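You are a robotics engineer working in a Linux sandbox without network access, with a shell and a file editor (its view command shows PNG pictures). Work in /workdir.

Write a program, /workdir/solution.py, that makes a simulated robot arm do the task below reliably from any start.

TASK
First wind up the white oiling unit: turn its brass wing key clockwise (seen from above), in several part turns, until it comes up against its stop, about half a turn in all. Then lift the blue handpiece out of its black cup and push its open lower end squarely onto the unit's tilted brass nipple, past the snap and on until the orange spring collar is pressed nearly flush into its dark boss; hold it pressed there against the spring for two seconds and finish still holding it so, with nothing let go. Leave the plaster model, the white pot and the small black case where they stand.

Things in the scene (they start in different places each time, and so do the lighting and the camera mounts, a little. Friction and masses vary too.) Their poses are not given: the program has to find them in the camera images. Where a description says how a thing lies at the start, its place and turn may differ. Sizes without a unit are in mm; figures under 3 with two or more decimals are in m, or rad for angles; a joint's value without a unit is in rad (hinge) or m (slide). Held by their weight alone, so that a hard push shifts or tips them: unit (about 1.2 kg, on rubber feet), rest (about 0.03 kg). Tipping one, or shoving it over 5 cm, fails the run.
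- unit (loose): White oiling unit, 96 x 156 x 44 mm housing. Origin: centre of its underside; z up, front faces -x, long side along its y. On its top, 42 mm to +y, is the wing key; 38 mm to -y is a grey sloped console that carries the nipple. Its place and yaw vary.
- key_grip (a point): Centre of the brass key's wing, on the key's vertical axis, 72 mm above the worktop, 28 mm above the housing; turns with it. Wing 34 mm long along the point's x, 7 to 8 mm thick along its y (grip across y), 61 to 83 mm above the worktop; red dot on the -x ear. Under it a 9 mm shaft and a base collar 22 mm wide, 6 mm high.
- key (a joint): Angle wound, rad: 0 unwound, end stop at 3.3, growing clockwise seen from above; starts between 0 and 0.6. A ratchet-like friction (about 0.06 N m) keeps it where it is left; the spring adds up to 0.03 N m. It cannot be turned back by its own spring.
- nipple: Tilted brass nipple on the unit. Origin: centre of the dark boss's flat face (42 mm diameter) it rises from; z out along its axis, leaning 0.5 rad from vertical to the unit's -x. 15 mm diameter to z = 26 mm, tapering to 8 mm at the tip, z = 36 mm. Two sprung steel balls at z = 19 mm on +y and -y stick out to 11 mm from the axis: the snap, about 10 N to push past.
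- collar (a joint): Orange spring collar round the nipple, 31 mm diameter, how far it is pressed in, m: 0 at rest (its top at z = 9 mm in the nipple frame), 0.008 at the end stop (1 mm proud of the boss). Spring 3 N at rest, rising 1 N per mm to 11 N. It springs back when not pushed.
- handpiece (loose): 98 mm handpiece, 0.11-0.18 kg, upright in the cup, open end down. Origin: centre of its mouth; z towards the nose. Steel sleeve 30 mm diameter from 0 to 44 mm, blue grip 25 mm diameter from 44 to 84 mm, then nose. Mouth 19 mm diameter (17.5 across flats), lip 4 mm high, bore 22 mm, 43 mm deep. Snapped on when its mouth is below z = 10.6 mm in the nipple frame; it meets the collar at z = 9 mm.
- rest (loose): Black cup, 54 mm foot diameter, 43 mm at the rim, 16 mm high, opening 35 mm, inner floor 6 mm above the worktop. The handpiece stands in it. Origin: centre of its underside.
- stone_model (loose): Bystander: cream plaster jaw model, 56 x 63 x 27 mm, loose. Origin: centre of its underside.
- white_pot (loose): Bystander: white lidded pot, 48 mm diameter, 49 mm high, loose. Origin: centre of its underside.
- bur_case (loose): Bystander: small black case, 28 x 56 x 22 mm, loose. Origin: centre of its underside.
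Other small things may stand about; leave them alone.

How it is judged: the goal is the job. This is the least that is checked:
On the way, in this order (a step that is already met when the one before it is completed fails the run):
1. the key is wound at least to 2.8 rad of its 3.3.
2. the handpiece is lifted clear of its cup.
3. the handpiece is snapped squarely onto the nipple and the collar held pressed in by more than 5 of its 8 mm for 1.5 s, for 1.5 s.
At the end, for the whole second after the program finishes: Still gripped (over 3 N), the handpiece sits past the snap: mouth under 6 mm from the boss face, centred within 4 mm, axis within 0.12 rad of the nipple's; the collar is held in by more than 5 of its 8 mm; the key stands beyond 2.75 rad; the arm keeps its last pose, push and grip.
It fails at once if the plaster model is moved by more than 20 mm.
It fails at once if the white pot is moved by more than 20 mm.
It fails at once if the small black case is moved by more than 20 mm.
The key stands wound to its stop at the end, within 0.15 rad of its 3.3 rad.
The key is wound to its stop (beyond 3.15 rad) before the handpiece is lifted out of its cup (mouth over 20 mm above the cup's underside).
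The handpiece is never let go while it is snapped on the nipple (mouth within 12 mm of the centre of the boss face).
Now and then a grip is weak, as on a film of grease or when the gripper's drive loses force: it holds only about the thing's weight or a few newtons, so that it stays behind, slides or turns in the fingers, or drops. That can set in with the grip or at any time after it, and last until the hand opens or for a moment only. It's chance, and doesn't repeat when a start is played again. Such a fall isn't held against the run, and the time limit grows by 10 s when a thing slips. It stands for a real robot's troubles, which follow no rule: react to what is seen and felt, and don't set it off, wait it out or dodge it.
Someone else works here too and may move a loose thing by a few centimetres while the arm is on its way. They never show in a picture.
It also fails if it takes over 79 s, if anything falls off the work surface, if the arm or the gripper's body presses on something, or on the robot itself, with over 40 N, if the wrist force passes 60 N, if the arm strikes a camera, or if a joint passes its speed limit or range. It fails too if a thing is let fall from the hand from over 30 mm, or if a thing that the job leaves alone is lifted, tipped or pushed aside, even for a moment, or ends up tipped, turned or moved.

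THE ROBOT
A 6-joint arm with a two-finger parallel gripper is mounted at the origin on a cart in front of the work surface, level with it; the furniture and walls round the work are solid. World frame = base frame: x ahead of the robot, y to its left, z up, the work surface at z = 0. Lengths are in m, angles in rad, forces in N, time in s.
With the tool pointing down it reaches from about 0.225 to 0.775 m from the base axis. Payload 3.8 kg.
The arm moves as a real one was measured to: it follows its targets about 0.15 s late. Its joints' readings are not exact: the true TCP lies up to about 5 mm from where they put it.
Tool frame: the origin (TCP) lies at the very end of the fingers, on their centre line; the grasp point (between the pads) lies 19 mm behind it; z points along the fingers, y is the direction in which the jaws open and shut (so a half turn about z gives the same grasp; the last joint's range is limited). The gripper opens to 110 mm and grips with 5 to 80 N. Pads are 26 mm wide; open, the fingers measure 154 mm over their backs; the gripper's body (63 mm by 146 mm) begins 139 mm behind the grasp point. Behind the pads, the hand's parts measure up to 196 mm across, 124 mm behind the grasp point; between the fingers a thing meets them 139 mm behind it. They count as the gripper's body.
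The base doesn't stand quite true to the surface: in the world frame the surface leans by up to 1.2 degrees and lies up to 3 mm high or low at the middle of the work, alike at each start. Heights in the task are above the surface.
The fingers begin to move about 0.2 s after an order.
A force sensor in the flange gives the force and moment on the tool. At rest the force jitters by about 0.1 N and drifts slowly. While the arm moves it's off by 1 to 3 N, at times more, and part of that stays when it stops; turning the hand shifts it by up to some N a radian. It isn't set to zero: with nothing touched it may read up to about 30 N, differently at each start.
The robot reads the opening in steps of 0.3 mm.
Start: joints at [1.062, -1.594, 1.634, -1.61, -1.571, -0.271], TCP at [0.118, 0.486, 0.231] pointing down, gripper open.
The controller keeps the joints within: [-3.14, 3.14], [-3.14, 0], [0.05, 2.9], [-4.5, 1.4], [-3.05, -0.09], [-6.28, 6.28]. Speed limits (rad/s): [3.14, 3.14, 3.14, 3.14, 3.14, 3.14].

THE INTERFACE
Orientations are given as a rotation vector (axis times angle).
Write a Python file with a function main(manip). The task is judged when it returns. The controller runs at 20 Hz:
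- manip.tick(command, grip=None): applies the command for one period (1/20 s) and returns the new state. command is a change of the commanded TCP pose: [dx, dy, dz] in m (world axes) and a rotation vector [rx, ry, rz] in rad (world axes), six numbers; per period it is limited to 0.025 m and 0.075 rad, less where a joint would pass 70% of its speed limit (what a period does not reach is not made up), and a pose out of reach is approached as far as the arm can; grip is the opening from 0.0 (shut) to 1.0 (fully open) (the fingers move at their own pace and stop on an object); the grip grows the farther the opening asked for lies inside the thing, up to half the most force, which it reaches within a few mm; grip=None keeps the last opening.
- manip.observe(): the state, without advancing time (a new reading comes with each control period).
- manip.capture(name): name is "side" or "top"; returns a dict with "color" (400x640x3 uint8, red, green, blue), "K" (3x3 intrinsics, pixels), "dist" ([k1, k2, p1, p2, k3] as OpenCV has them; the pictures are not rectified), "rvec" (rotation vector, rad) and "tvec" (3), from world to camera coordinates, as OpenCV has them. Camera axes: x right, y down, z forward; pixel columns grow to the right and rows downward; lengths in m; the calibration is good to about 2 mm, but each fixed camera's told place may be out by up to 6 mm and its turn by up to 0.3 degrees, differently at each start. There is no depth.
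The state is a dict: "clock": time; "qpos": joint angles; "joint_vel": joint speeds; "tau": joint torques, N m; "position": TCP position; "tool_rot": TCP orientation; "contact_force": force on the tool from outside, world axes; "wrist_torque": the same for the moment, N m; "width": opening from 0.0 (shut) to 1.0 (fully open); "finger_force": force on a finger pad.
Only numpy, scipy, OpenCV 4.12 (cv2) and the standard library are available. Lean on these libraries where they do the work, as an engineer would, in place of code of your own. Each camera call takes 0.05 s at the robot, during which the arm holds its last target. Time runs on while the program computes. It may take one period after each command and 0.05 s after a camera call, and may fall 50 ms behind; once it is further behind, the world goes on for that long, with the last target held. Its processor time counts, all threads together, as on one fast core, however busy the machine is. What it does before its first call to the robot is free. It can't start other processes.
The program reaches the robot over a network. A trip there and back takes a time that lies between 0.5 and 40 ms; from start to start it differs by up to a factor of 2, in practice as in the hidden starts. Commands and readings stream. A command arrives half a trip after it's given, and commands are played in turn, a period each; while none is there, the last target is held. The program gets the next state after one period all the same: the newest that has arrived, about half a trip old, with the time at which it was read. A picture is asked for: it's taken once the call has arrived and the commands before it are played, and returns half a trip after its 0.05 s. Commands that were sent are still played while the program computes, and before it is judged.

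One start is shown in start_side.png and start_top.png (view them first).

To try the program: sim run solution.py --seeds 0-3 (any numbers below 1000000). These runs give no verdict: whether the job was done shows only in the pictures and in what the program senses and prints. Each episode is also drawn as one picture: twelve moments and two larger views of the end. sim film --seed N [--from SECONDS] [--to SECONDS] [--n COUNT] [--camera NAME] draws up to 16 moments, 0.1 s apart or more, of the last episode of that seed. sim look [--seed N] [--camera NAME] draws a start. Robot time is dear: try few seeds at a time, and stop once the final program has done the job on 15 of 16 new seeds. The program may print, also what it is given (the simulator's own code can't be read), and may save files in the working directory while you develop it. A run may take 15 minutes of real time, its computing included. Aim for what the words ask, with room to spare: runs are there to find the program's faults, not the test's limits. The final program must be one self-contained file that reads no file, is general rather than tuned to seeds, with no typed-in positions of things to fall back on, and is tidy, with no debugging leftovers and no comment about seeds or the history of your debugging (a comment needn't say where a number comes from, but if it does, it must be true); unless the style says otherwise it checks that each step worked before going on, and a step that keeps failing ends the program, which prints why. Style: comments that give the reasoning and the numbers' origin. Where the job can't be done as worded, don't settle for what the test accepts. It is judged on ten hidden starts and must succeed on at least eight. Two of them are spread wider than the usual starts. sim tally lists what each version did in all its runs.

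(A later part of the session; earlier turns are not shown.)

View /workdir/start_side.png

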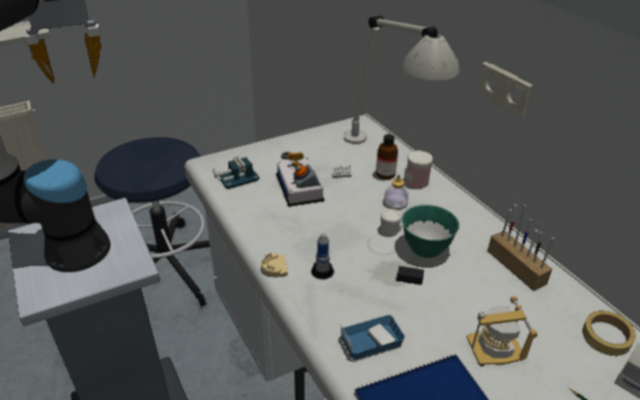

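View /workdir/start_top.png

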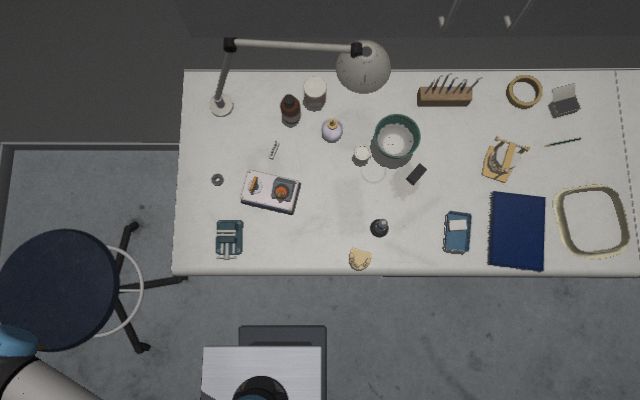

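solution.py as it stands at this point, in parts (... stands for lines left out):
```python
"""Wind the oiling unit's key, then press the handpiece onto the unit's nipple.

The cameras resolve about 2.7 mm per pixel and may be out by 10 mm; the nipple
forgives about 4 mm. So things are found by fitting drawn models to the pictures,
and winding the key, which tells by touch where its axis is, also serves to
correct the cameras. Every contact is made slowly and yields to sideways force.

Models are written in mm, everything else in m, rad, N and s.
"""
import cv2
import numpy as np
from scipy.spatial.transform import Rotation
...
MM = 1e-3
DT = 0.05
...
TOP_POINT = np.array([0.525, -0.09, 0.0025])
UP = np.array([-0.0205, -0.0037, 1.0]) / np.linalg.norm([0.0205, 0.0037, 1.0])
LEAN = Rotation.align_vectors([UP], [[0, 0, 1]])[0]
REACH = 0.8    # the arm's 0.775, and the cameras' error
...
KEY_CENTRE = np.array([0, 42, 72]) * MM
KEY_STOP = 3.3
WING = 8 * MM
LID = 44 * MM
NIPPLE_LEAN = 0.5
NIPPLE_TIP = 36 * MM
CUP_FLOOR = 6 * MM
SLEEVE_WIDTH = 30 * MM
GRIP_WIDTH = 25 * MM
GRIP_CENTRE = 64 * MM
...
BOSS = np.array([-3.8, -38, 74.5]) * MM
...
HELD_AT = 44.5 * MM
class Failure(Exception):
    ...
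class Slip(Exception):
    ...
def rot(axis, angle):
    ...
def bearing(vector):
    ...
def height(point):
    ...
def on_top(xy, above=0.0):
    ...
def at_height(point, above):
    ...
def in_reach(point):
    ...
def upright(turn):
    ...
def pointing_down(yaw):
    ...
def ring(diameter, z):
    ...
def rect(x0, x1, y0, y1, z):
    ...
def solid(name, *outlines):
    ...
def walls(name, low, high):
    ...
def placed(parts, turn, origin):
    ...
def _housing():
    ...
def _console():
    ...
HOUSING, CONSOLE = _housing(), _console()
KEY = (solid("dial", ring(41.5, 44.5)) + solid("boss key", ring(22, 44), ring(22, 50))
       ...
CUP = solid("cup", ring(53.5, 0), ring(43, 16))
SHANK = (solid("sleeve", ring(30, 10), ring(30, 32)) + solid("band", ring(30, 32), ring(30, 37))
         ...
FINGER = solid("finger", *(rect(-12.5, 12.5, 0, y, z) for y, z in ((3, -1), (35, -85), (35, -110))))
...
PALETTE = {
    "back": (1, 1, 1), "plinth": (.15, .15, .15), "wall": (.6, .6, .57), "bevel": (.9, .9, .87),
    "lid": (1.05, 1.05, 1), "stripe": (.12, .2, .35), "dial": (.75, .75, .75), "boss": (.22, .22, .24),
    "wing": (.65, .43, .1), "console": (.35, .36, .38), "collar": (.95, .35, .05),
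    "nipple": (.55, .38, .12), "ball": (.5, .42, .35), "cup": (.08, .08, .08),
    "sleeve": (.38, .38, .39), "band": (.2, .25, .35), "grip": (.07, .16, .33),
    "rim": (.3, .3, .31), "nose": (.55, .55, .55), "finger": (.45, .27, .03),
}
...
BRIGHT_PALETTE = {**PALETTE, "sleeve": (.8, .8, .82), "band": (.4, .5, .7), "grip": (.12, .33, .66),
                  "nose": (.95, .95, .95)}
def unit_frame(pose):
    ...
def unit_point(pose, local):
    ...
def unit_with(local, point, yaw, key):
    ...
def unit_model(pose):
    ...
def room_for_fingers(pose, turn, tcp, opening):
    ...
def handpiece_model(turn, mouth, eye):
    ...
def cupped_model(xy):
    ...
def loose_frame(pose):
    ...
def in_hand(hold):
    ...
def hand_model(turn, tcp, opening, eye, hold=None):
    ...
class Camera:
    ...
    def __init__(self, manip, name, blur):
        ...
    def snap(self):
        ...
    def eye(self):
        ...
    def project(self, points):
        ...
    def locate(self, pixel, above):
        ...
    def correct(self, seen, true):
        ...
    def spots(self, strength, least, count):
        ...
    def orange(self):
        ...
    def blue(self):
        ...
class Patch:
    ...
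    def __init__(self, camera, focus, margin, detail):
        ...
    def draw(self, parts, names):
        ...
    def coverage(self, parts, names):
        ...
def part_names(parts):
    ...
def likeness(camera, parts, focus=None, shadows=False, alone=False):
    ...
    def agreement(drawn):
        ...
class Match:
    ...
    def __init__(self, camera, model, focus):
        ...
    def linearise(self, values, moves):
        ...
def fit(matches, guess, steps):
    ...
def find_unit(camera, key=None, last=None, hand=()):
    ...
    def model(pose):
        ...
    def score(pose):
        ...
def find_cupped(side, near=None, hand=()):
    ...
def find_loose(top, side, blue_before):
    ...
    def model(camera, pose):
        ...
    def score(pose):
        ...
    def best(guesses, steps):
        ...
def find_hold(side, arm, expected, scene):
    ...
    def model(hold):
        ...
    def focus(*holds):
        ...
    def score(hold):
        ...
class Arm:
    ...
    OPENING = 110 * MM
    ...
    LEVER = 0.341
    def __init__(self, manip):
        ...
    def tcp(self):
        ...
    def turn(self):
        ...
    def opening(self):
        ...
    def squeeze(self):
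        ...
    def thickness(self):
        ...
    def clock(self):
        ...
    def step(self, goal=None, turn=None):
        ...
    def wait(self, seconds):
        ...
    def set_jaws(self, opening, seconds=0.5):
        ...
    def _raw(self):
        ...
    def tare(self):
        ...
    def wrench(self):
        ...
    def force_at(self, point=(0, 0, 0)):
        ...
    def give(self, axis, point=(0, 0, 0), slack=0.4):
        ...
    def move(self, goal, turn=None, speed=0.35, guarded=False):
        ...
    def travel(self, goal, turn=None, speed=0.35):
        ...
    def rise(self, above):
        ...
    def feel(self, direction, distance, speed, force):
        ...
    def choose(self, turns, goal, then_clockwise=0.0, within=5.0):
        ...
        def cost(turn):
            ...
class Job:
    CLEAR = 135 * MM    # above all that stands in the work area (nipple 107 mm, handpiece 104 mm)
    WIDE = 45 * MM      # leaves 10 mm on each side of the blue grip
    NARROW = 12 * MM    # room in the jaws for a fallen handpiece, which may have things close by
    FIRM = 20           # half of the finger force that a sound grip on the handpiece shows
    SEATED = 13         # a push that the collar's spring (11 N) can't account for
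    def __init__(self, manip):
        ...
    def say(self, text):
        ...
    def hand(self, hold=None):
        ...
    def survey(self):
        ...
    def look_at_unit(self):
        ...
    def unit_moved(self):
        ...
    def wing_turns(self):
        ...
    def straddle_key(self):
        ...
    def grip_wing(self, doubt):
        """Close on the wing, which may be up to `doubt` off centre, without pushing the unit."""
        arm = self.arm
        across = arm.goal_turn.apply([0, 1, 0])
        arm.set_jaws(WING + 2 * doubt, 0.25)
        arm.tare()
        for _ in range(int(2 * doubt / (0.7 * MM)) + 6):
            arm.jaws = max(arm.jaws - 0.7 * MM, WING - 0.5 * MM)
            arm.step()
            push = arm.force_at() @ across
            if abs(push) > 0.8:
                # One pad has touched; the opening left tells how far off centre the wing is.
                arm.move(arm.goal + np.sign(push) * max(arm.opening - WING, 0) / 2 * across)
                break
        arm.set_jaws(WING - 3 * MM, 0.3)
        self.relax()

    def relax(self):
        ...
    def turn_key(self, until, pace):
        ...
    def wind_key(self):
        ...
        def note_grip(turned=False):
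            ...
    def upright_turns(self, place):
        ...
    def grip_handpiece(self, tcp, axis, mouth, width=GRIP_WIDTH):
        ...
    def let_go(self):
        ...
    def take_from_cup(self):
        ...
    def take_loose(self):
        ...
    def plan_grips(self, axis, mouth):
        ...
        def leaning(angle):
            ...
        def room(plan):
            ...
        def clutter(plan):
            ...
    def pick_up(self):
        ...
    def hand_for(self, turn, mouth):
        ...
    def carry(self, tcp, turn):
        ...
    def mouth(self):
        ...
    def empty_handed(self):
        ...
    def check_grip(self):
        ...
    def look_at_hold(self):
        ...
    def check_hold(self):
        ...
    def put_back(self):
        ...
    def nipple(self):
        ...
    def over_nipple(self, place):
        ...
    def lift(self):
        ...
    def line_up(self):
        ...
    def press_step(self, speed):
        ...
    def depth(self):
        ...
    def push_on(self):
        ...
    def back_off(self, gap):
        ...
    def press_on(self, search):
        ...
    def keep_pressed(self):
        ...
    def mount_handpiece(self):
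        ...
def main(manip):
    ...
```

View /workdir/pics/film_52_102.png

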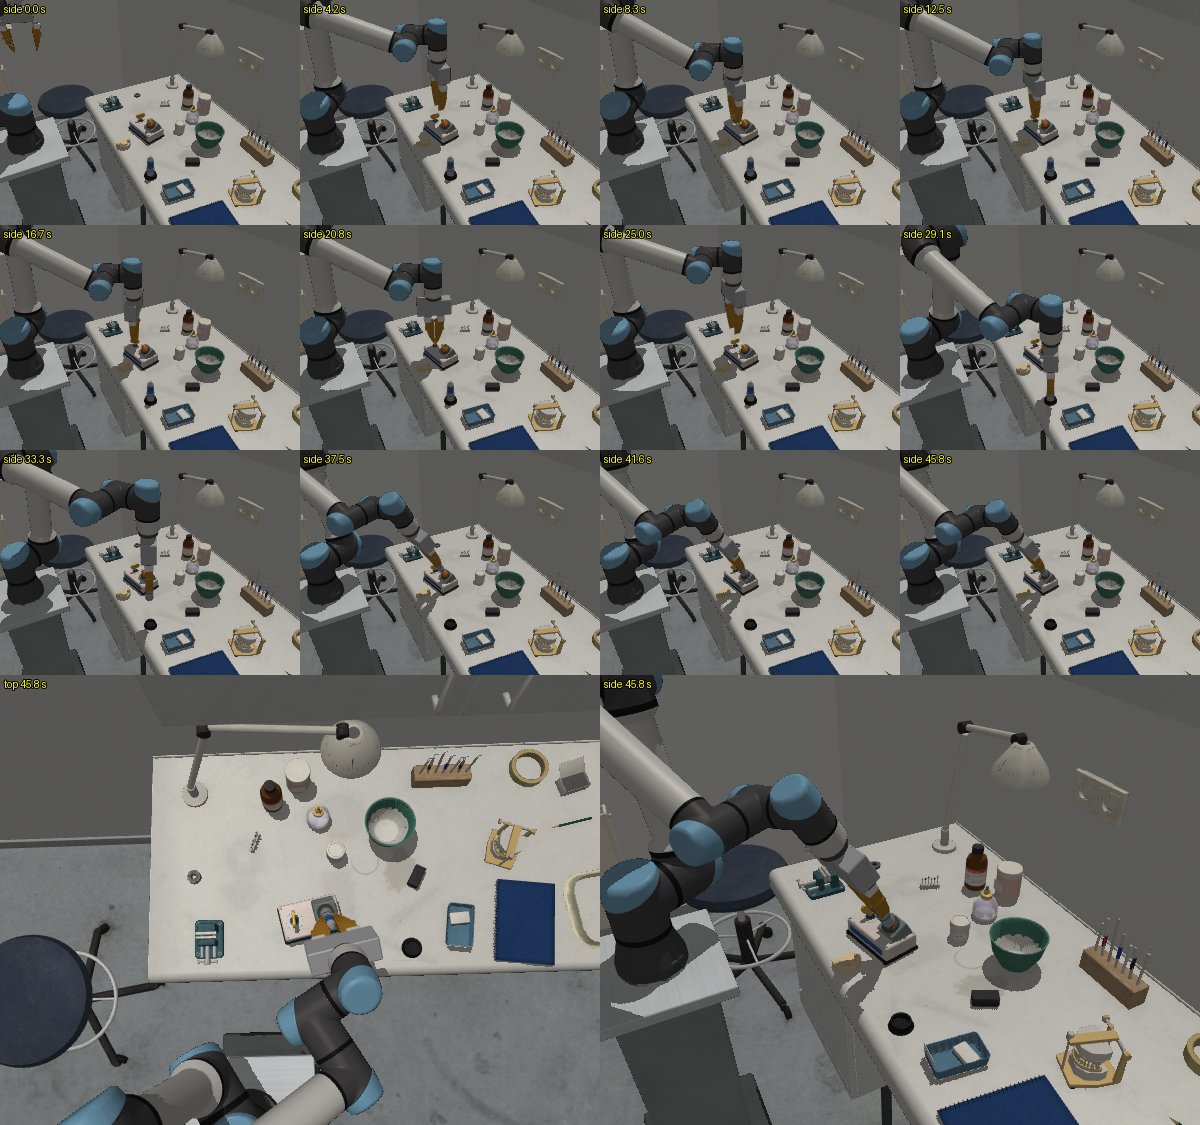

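```bash
cd /workdir && sed -n '1200,$p' solution.py; md5sum solution.py; sim run solution.py --seeds 104-107
```

```text
            if push < 2.5:    # the collar's spring starts at 3 N
                spring_from = depth
            peak = max(peak, push)
            on_tip = depth > NIPPLE_TIP - 8 * MM
            snapped = snapped or (not on_tip and peak - push > 2.5)
            if snapped and push > self.SEATED and spring_from - depth > 5 * MM:
                return True
            if push > (7 if on_tip else 25) or depth < -10 * MM:
                self.say(f"not going on: {push:.0f} N with the mouth at {depth / MM:.0f} mm")
                return False
            if not snapped and depth > 20 * MM:    # later it can't be taken back by a weak grip
                self.check_grip()
            # Slowest where a hard stop may come: at the tip, and at the spring's end.
            speed = 7 if on_tip else np.clip(1.2 * (12.5 - push), 1.5 if snapped else 4, 11)
            push = self.press_step(speed * MM)

    def back_off(self, gap):
        """Draw back along the nipple until the mouth is `gap` above its tip."""
        axis = self.nipple()[0].apply([0, 0, 1])
        self.arm.step(self.arm.tcp)
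        self.arm.move(self.arm.goal + axis * max(NIPPLE_TIP + gap - self.depth(), 4 * MM), speed=0.06)

    def press_on(self, search):
        """Aim at the nipple. If it doesn't go on, look and aim again; with `search`, try around too."""
        arm = self.arm
        aims = [(0, 0), (0, 0)]
        if search:
            # The tip finds the mouth within 4.7 mm, so six aims 5 mm out leave no gap.
            aims += [(5 * MM * np.cos(a), 5 * MM * np.sin(a)) for a in np.array([0, 3, 1, 4, 2, 5]) * np.pi / 3]
        for attempt, aim in enumerate(aims):
            if attempt < 2:
                self.line_up()
                arm.tare()
            try:
                if arm.move(*self.over_nipple([*aim, NIPPLE_TIP + 5 * MM]), speed=0.04, guarded=True):
                    arm.wait(0.2)
                    if self.push_on():
                        return
            except Slip:
                self.back_off(28 * MM)
                raise
            self.back_off(28 * MM if attempt == 0 or attempt == len(aims) - 1 else 5 * MM)
        raise Slip("the handpiece doesn't go on, so it may have shifted in the fingers unseen")

    def keep_pressed(self):
        """Hold the collar at its stop for two seconds, with some to spare, never letting go."""
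        arm = self.arm
        since = start = arm.clock
        first, push = self.depth(), self.SEATED
        while arm.clock - since < 2.3:
            if self.empty_handed() or arm.clock - start > 12 or first - self.depth() > 15 * MM:
                raise Failure("the handpiece can't be kept pressed on")
            # Keep the push a few newtons above the spring's 11 N. If the handpiece
            # slides in the fingers the hand follows, and the time starts anew.
            excess = push - np.clip(push, self.SEATED, self.SEATED + 3)
            push = self.press_step(np.clip(-0.3 * excess, -1, 3) * MM)
            if push < 10 or arm.squeeze < 3:
                since = arm.clock
        self.say(f"done: holding it pressed on with {push:.0f} N, gripped with {arm.squeeze:.0f} N")

    def mount_handpiece(self):
        for attempt in range(4):
            self.pick_up()
            try:
                self.lift()
                self.press_on(search=self.slanting or attempt > 0)
            except Slip as slip:
                self.say(str(slip))
                self.put_back()
            else:
                return self.keep_pressed()
        raise Failure("the handpiece keeps slipping, or doesn't go onto the nipple")


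def main(manip):
    job = Job(manip)
    try:
        job.survey()
        job.wind_key()
        job.mount_handpiece()
    except Failure as failure:
        job.say(f"giving up: {failure}")
025d9f6b30ec72ae5083cff119803313  solution.py
seed 104: ran (46.41 s, 3.23 s of it while the program computed)
  peaks (forces smoothed over 0.04 s; joint_speed as a share of its limit): {'wrist_N': 15.53, 'joint_speed': 0.29}
  printed:
      0.0 s  unit at [ 0.568 -0.114  0.077  0.284], handpiece at [ 0.512 -0.367]
     13.8 s  part turn 1: turned at 0.88 rad
     18.6 s  part turn 2: turned at 2.12 rad
     23.8 s  part turn 3: stopped at 3.32 rad
     32.7 s  the handpiece is lifted
     45.1 s  done: holding it pressed on with 14 N, gripped with 40 N
seed 105: ran (44.14 s, 1.47 s of it while the program computed)
  peaks (forces smoothed over 0.04 s; joint_speed as a share of its limit): {'wrist_N': 19.46, 'joint_speed': 0.29}; upsets: ['unit was moved 29 mm at 2.7 s']
  printed:
      0.0 s  unit at [ 0.493 -0.167  0.005  0.493], handpiece at [ 0.465 -0.384]
      3.4 s  the unit has moved to [ 0.515 -0.149  0.013  0.493]
     13.4 s  part turn 1: turned at 1.09 rad
     17.7 s  part turn 2: turned at 2.33 rad
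     22.7 s  part turn 3: stopped at 3.32 rad
     30.8 s  the handpiece is lifted
     42.8 s  done: holding it pressed on with 14 N, gripped with 40 N
seed 106: ran (42.8 s, 1.65 s of it while the program computed)
  peaks (forces smoothed over 0.04 s; joint_speed as a share of its limit): {'wrist_N': 18.63, 'joint_speed': 0.28}
  printed:
      0.0 s  unit at [ 0.479 -0.188 -0.032  0.584], handpiece at [ 0.383 -0.42 ]
     12.0 s  part turn 1: turned at 1.18 rad
     16.4 s  part turn 2: turned at 2.42 rad
     21.1 s  part turn 3: stopped at 3.31 rad
     29.2 s  the handpiece is lifted
     41.5 s  done: holding it pressed on with 14 N, gripped with 40 N
seed 107: ran (44.25 s, 2.21 s of it while the program computed)
  peaks (forces smoothed over 0.04 s; joint_speed as a share of its limit): {'wrist_N': 15.2, 'joint_speed': 0.29}
  printed:
      0.0 s  unit at [ 0.462 -0.163  0.165  0.289], handpiece at [ 0.389 -0.437]
     12.7 s  part turn 1: turned at 0.89 rad
     17.1 s  part turn 2: turned at 2.13 rad
     22.2 s  part turn 3: stopped at 3.32 rad
     30.4 s  the handpiece is lifted
     42.9 s  done: holding it pressed on with 14 N, gripped with 40 N
seed 104 drawn, picture: /workdir/pics/film_56_104.png
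seed 105 drawn, picture: /workdir/pics/film_56_105.png
seed 106 drawn, picture: /workdir/pics/film_56_106.png
seed 107 drawn, picture: /workdir/pics/film_56_107.png
4 run
```

```bash
cd /workdir && sim run solution.py --seeds 108-111
```

```text
seed 108: ran (44.64 s, 1.75 s of it while the program computed)
  peaks (forces smoothed over 0.04 s; joint_speed as a share of its limit): {'wrist_N': 15.81, 'joint_speed': 0.36}; upsets: ['unit was moved 27 mm at 2.6 s']
  printed:
      0.0 s  unit at [ 0.512 -0.17  -0.157  0.359], handpiece at [ 0.508 -0.393]
      3.6 s  the unit has moved to [ 0.498 -0.191 -0.148  0.359]
     13.7 s  part turn 1: turned at 0.96 rad
     18.0 s  part turn 2: turned at 2.20 rad
     23.2 s  part turn 3: stopped at 3.32 rad
     31.1 s  the handpiece is lifted
     43.3 s  done: holding it pressed on with 14 N, gripped with 40 N
seed 109: ran (44.03 s, 1.78 s of it while the program computed)
  peaks (forces smoothed over 0.04 s; joint_speed as a share of its limit): {'wrist_N': 17.23, 'joint_speed': 0.33}
  printed:
      0.0 s  unit at [ 0.549 -0.103 -0.336  0.011], handpiece at [ 0.55 -0.33]
     12.3 s  part turn 1: turned at 0.61 rad
     16.7 s  part turn 2: turned at 1.85 rad
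     22.2 s  part turn 3: stopped at 3.32 rad
     30.3 s  the handpiece is lifted
     42.7 s  done: holding it pressed on with 13 N, gripped with 40 N
seed 110: ran (44.17 s, 2.12 s of it while the program computed)
  peaks (forces smoothed over 0.04 s; joint_speed as a share of its limit): {'wrist_N': 15.04, 'joint_speed': 0.32}
  printed:
      0.0 s  unit at [ 0.52  -0.188  0.193  0.579], handpiece at [ 0.488 -0.45 ]
     12.6 s  part turn 1: turned at 1.17 rad
     17.2 s  part turn 2: turned at 2.42 rad
     22.0 s  part turn 3: stopped at 3.31 rad
     30.3 s  the handpiece is lifted
     42.8 s  done: holding it pressed on with 15 N, gripped with 40 N
seed 111: ran (43.52 s, 2.77 s of it while the program computed)
  peaks (forces smoothed over 0.04 s; joint_speed as a share of its limit): {'wrist_N': 17.45, 'joint_speed': 0.31}
  printed:
      0.0 s  unit at [ 0.493 -0.053  0.107  0.392], handpiece at [ 0.46 -0.26]
     12.8 s  part turn 1: turned at 0.99 rad
     17.1 s  part turn 2: turned at 2.24 rad
     22.2 s  part turn 3: stopped at 3.31 rad
     30.1 s  the handpiece is lifted
     42.2 s  done: holding it pressed on with 13 N, gripped with 40 N
seed 108 drawn, picture: /workdir/pics/film_60_108.png
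seed 109 drawn, picture: /workdir/pics/film_60_109.png
seed 110 drawn, picture: /workdir/pics/film_60_110.png
seed 111 drawn, picture: /workdir/pics/film_60_111.png
4 run
```

```bash
cd /workdir && sim run solution.py --seeds 112-115
```

```text
seed 112: ran (44.16 s, 1.52 s of it while the program computed)
  peaks (forces smoothed over 0.04 s; joint_speed as a share of its limit): {'wrist_N': 18.95, 'joint_speed': 0.28}
  printed:
      0.0 s  unit at [ 0.534 -0.1   -0.22   0.154], handpiece at [ 0.472 -0.391]
     12.5 s  part turn 1: turned at 0.75 rad
     16.9 s  part turn 2: turned at 2.00 rad
     22.2 s  part turn 3: stopped at 3.32 rad
     30.6 s  the handpiece is lifted
     42.8 s  done: holding it pressed on with 13 N, gripped with 40 N
seed 113: ran (43.93 s, 1.62 s of it while the program computed)
  peaks (forces smoothed over 0.04 s; joint_speed as a share of its limit): {'wrist_N': 15.33, 'joint_speed': 0.34}
  printed:
      0.0 s  unit at [ 0.585 -0.046  0.341  0.03 ], handpiece at [ 0.516 -0.273]
     12.6 s  part turn 1: turned at 0.63 rad
     16.9 s  part turn 2: turned at 1.87 rad
     22.4 s  part turn 3: stopped at 3.31 rad
     30.5 s  the handpiece is lifted
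     42.6 s  done: holding it pressed on with 14 N, gripped with 40 N
seed 114: ran (44.24 s, 1.63 s of it while the program computed)
  peaks (forces smoothed over 0.04 s; joint_speed as a share of its limit): {'wrist_N': 16.55, 'joint_speed': 0.37}
  printed:
      0.0 s  unit at [ 0.595 -0.185  0.143  0.372], handpiece at [ 0.559 -0.419]
     13.0 s  part turn 1: turned at 0.96 rad
     17.5 s  part turn 2: turned at 2.21 rad
     22.6 s  part turn 3: stopped at 3.31 rad
     30.8 s  the handpiece is lifted
     42.9 s  done: holding it pressed on with 14 N, gripped with 40 N
seed 115: ran (43.93 s, 1.68 s of it while the program computed)
  peaks (forces smoothed over 0.04 s; joint_speed as a share of its limit): {'wrist_N': 18.69, 'joint_speed': 0.37}
  printed:
      0.0 s  unit at [ 0.544 -0.183 -0.04   0.5  ], handpiece at [ 0.543 -0.419]
     12.9 s  part turn 1: turned at 1.10 rad
     17.2 s  part turn 2: turned at 2.34 rad
     22.1 s  part turn 3: stopped at 3.31 rad
     30.2 s  the handpiece is lifted
     42.6 s  done: holding it pressed on with 14 N, gripped with 40 N
seed 112 drawn, picture: /workdir/pics/film_64_112.png
seed 113 drawn, picture: /workdir/pics/film_64_113.png
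seed 114 drawn, picture: /workdir/pics/film_64_114.png
seed 115 drawn, picture: /workdir/pics/film_64_115.png
4 run
```

```bash
cd /workdir && sim tally; python3 - <<'E'
import cv2,glob,numpy as np
t=[]
for s in range(100,116):
    im=cv2.imread(sorted(glob.glob(f'pics/film_*_{s}.png'))[-1])[675:,600:]
    c=cv2.resize(im[140:400,190:470],None,fx=1.6,fy=1.6,interpolation=cv2.INTER_CUBIC)
    cv2.putText(c,str(s),(5,20),0,.7,(0,255,255),2); t.append(c)
cv2.imwrite('ends.png',np.vstack([np.hstack(t[i:i+4]) for i in range(0,16,4)]))
E
```

View /workdir/ends.png

```text
versions 1-6: 35 runs
version 7, dev.py: 3 runs, on seeds 3-5; peak wrist force 18 N, highest fall 0 mm, largest shift of a thing to be left alone 0 mm
version 8, hA.py: 1 runs, on seeds 6; peak wrist force 60 N, highest fall 96 mm, largest shift of a thing to be left alone 0 mm
version 9, hB.py: 1 runs, on seeds 7; peak wrist force 16 N, highest fall 0 mm, largest shift of a thing to be left alone 0 mm
version 10, hD.py: 1 runs, on seeds 8; peak wrist force 18 N, highest fall 0 mm, largest shift of a thing to be left alone 0 mm
version 11, hA.py: 1 runs, on seeds 6; peak wrist force 11 N, highest fall 110 mm, largest shift of a thing to be left alone 0 mm
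version 12, hE.py: 1 runs, on seeds 9; peak wrist force 12 N, highest fall 75 mm, largest shift of a thing to be left alone 0 mm
version 13, hC.py: 1 runs, on seeds 10; peak wrist force 18 N, highest fall 0 mm, largest shift of a thing to be left alone 0 mm
version 14, hA.py: 1 runs, on seeds 6; peak wrist force 17 N, highest fall 108 mm, largest shift of a thing to be left alone 0 mm
version 15, hE.py: 1 runs, on seeds 9; peak wrist force 16 N, highest fall 85 mm, largest shift of a thing to be left alone 0 mm
version 16, hA.py: 1 runs, on seeds 6; peak wrist force 14 N, highest fall 117 mm, largest shift of a thing to be left alone 0 mm
version 17, hE.py: 1 runs, on seeds 9; peak wrist force 14 N, highest fall 86 mm, largest shift of a thing to be left alone 0 mm
version 18, solution.py as it stands: 16 runs, on seeds 100-115; peak wrist force 20 N, highest fall 0 mm, largest shift of a thing to be left alone 0 mm
```

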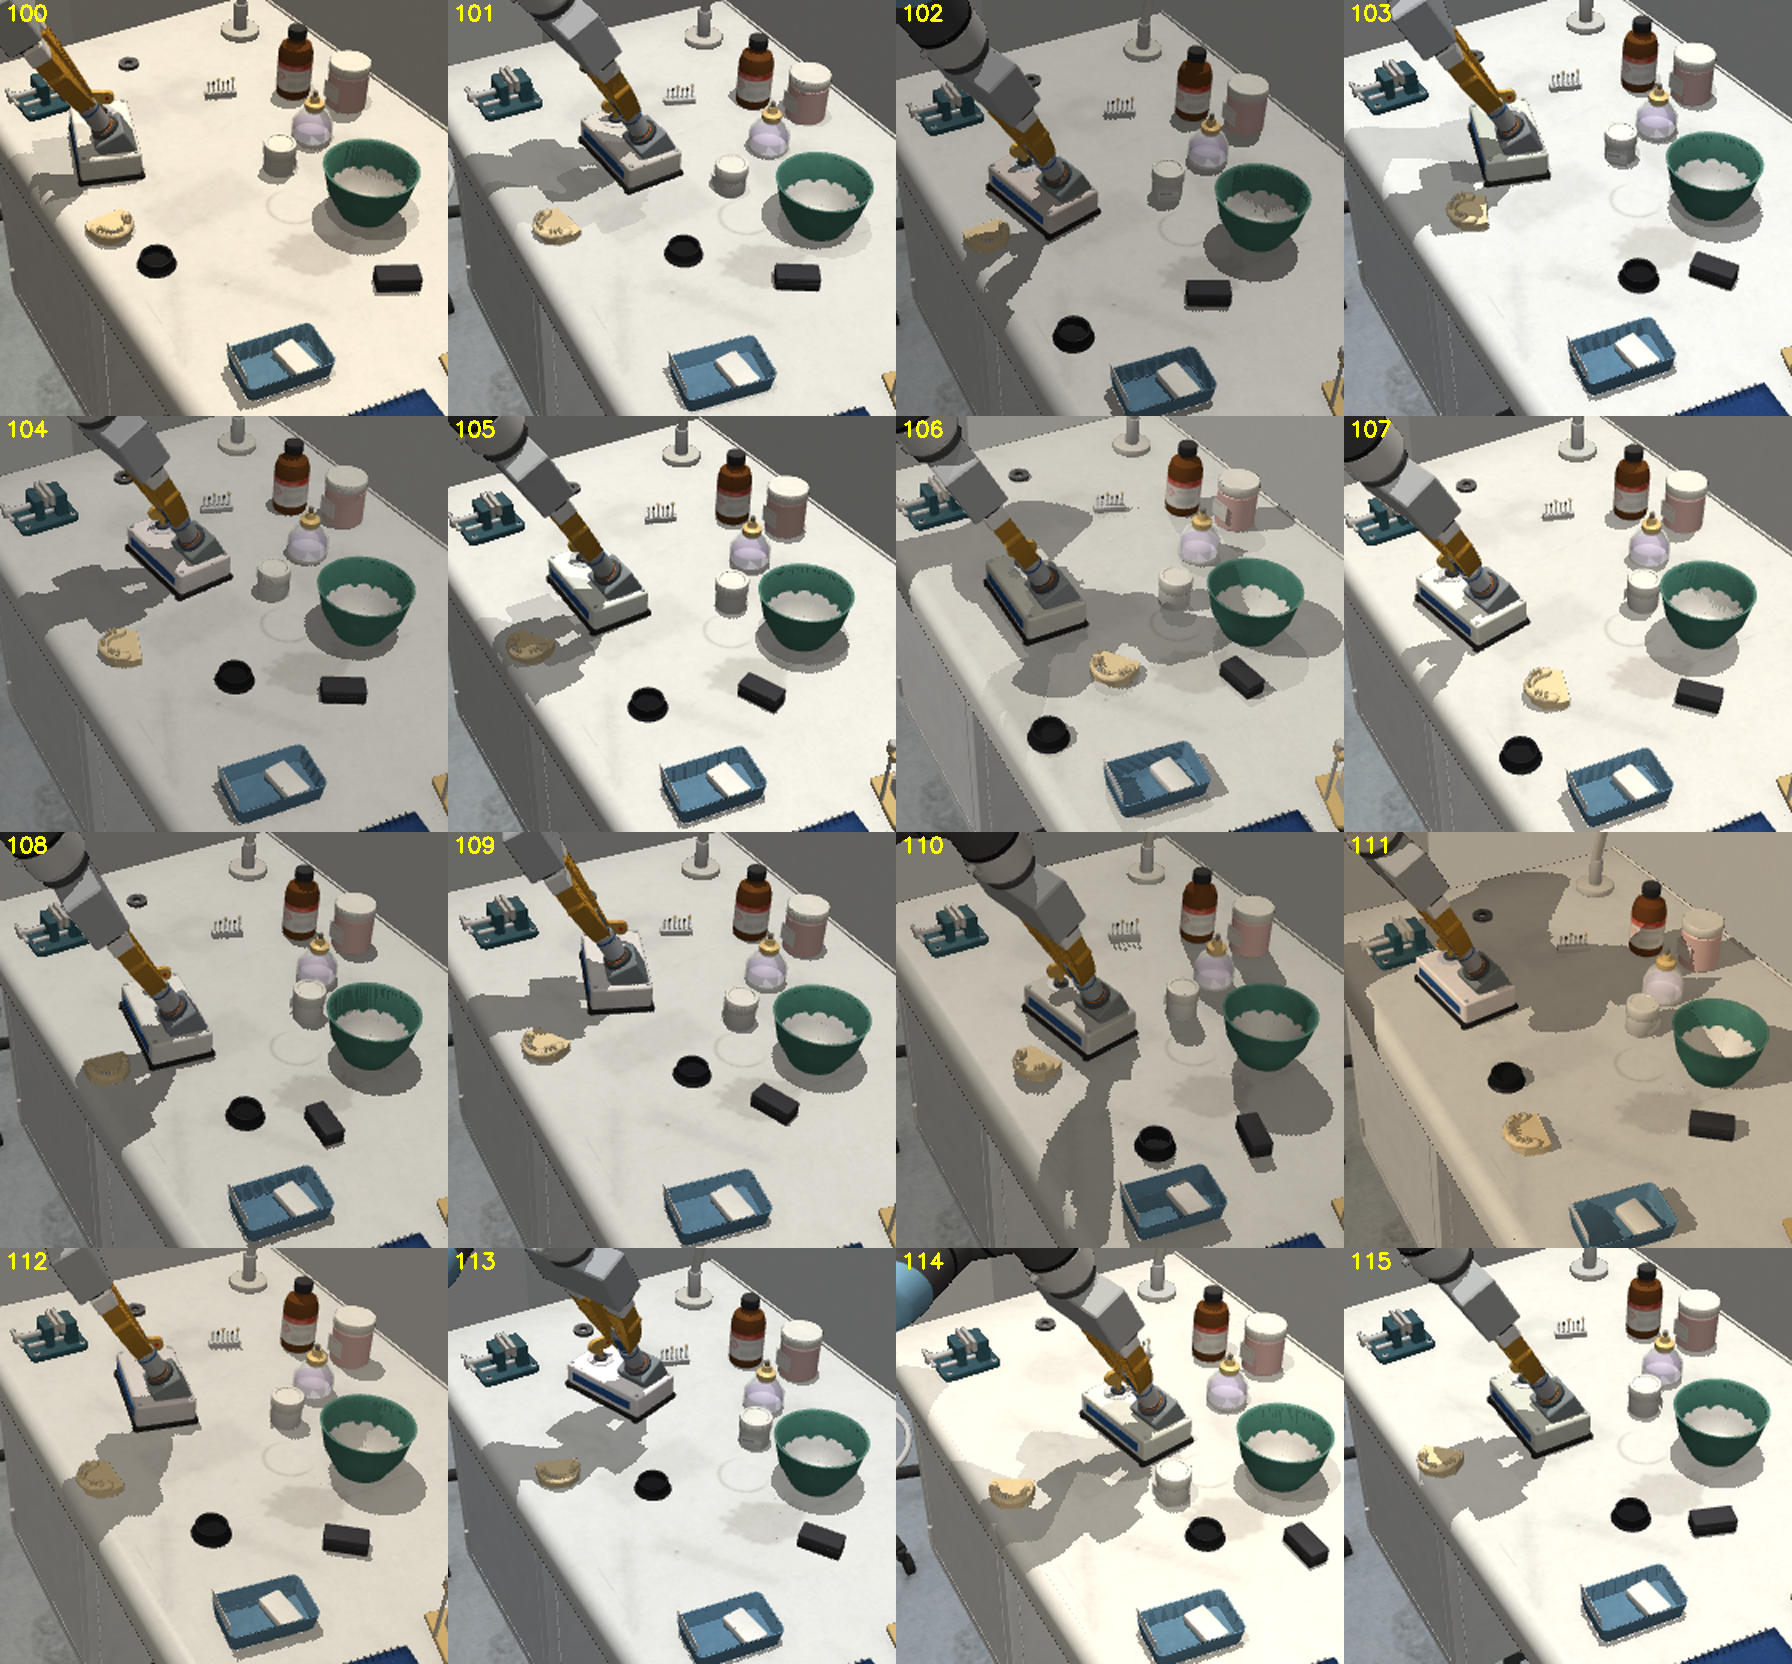

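```bash
cd /workdir && cp solution.py /tmp/tested.py && python3 - <<'E'
import ast
s=open('solution.py').read()
for a,b in [("correct the cameras. Every contact is made slowly and yields to sideways force.","correct the cameras. Contacts are made slowly, and the hand yields to sideways\nforce while it turns the key and while it pushes the handpiece on."),
("off centre, without pushing the unit.","off centre, pushing the unit little.")]:
    assert s.count(a)==1; s=s.replace(a,b)
open('solution.py','w').write(s)
def code(p):
    t=ast.parse(open(p).read())
    for n in ast.walk(t):
        if isinstance(n,(ast.Module,ast.FunctionDef,ast.ClassDef)) and ast.get_docstring(n): n.body[0].value.value=''
    return ast.dump(t)
print('same code:',code('solution.py')==code('/tmp/tested.py'))
import solution
E
diff /tmp/tested.py solution.py; grep -niE 'seed|dbg|debug|open\(' solution.py
```

```text
same code: True
6c6,7
< correct the cameras. Every contact is made slowly and yields to sideways force.
---
> correct the cameras. Contacts are made slowly, and the hand yields to sideways
> force while it turns the key and while it pushes the handpiece on.
814c815
<         """Close on the wing, which may be up to `doubt` off centre, without pushing the unit."""
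---
>         """Close on the wing, which may be up to `doubt` off centre, pushing the unit little."""
```

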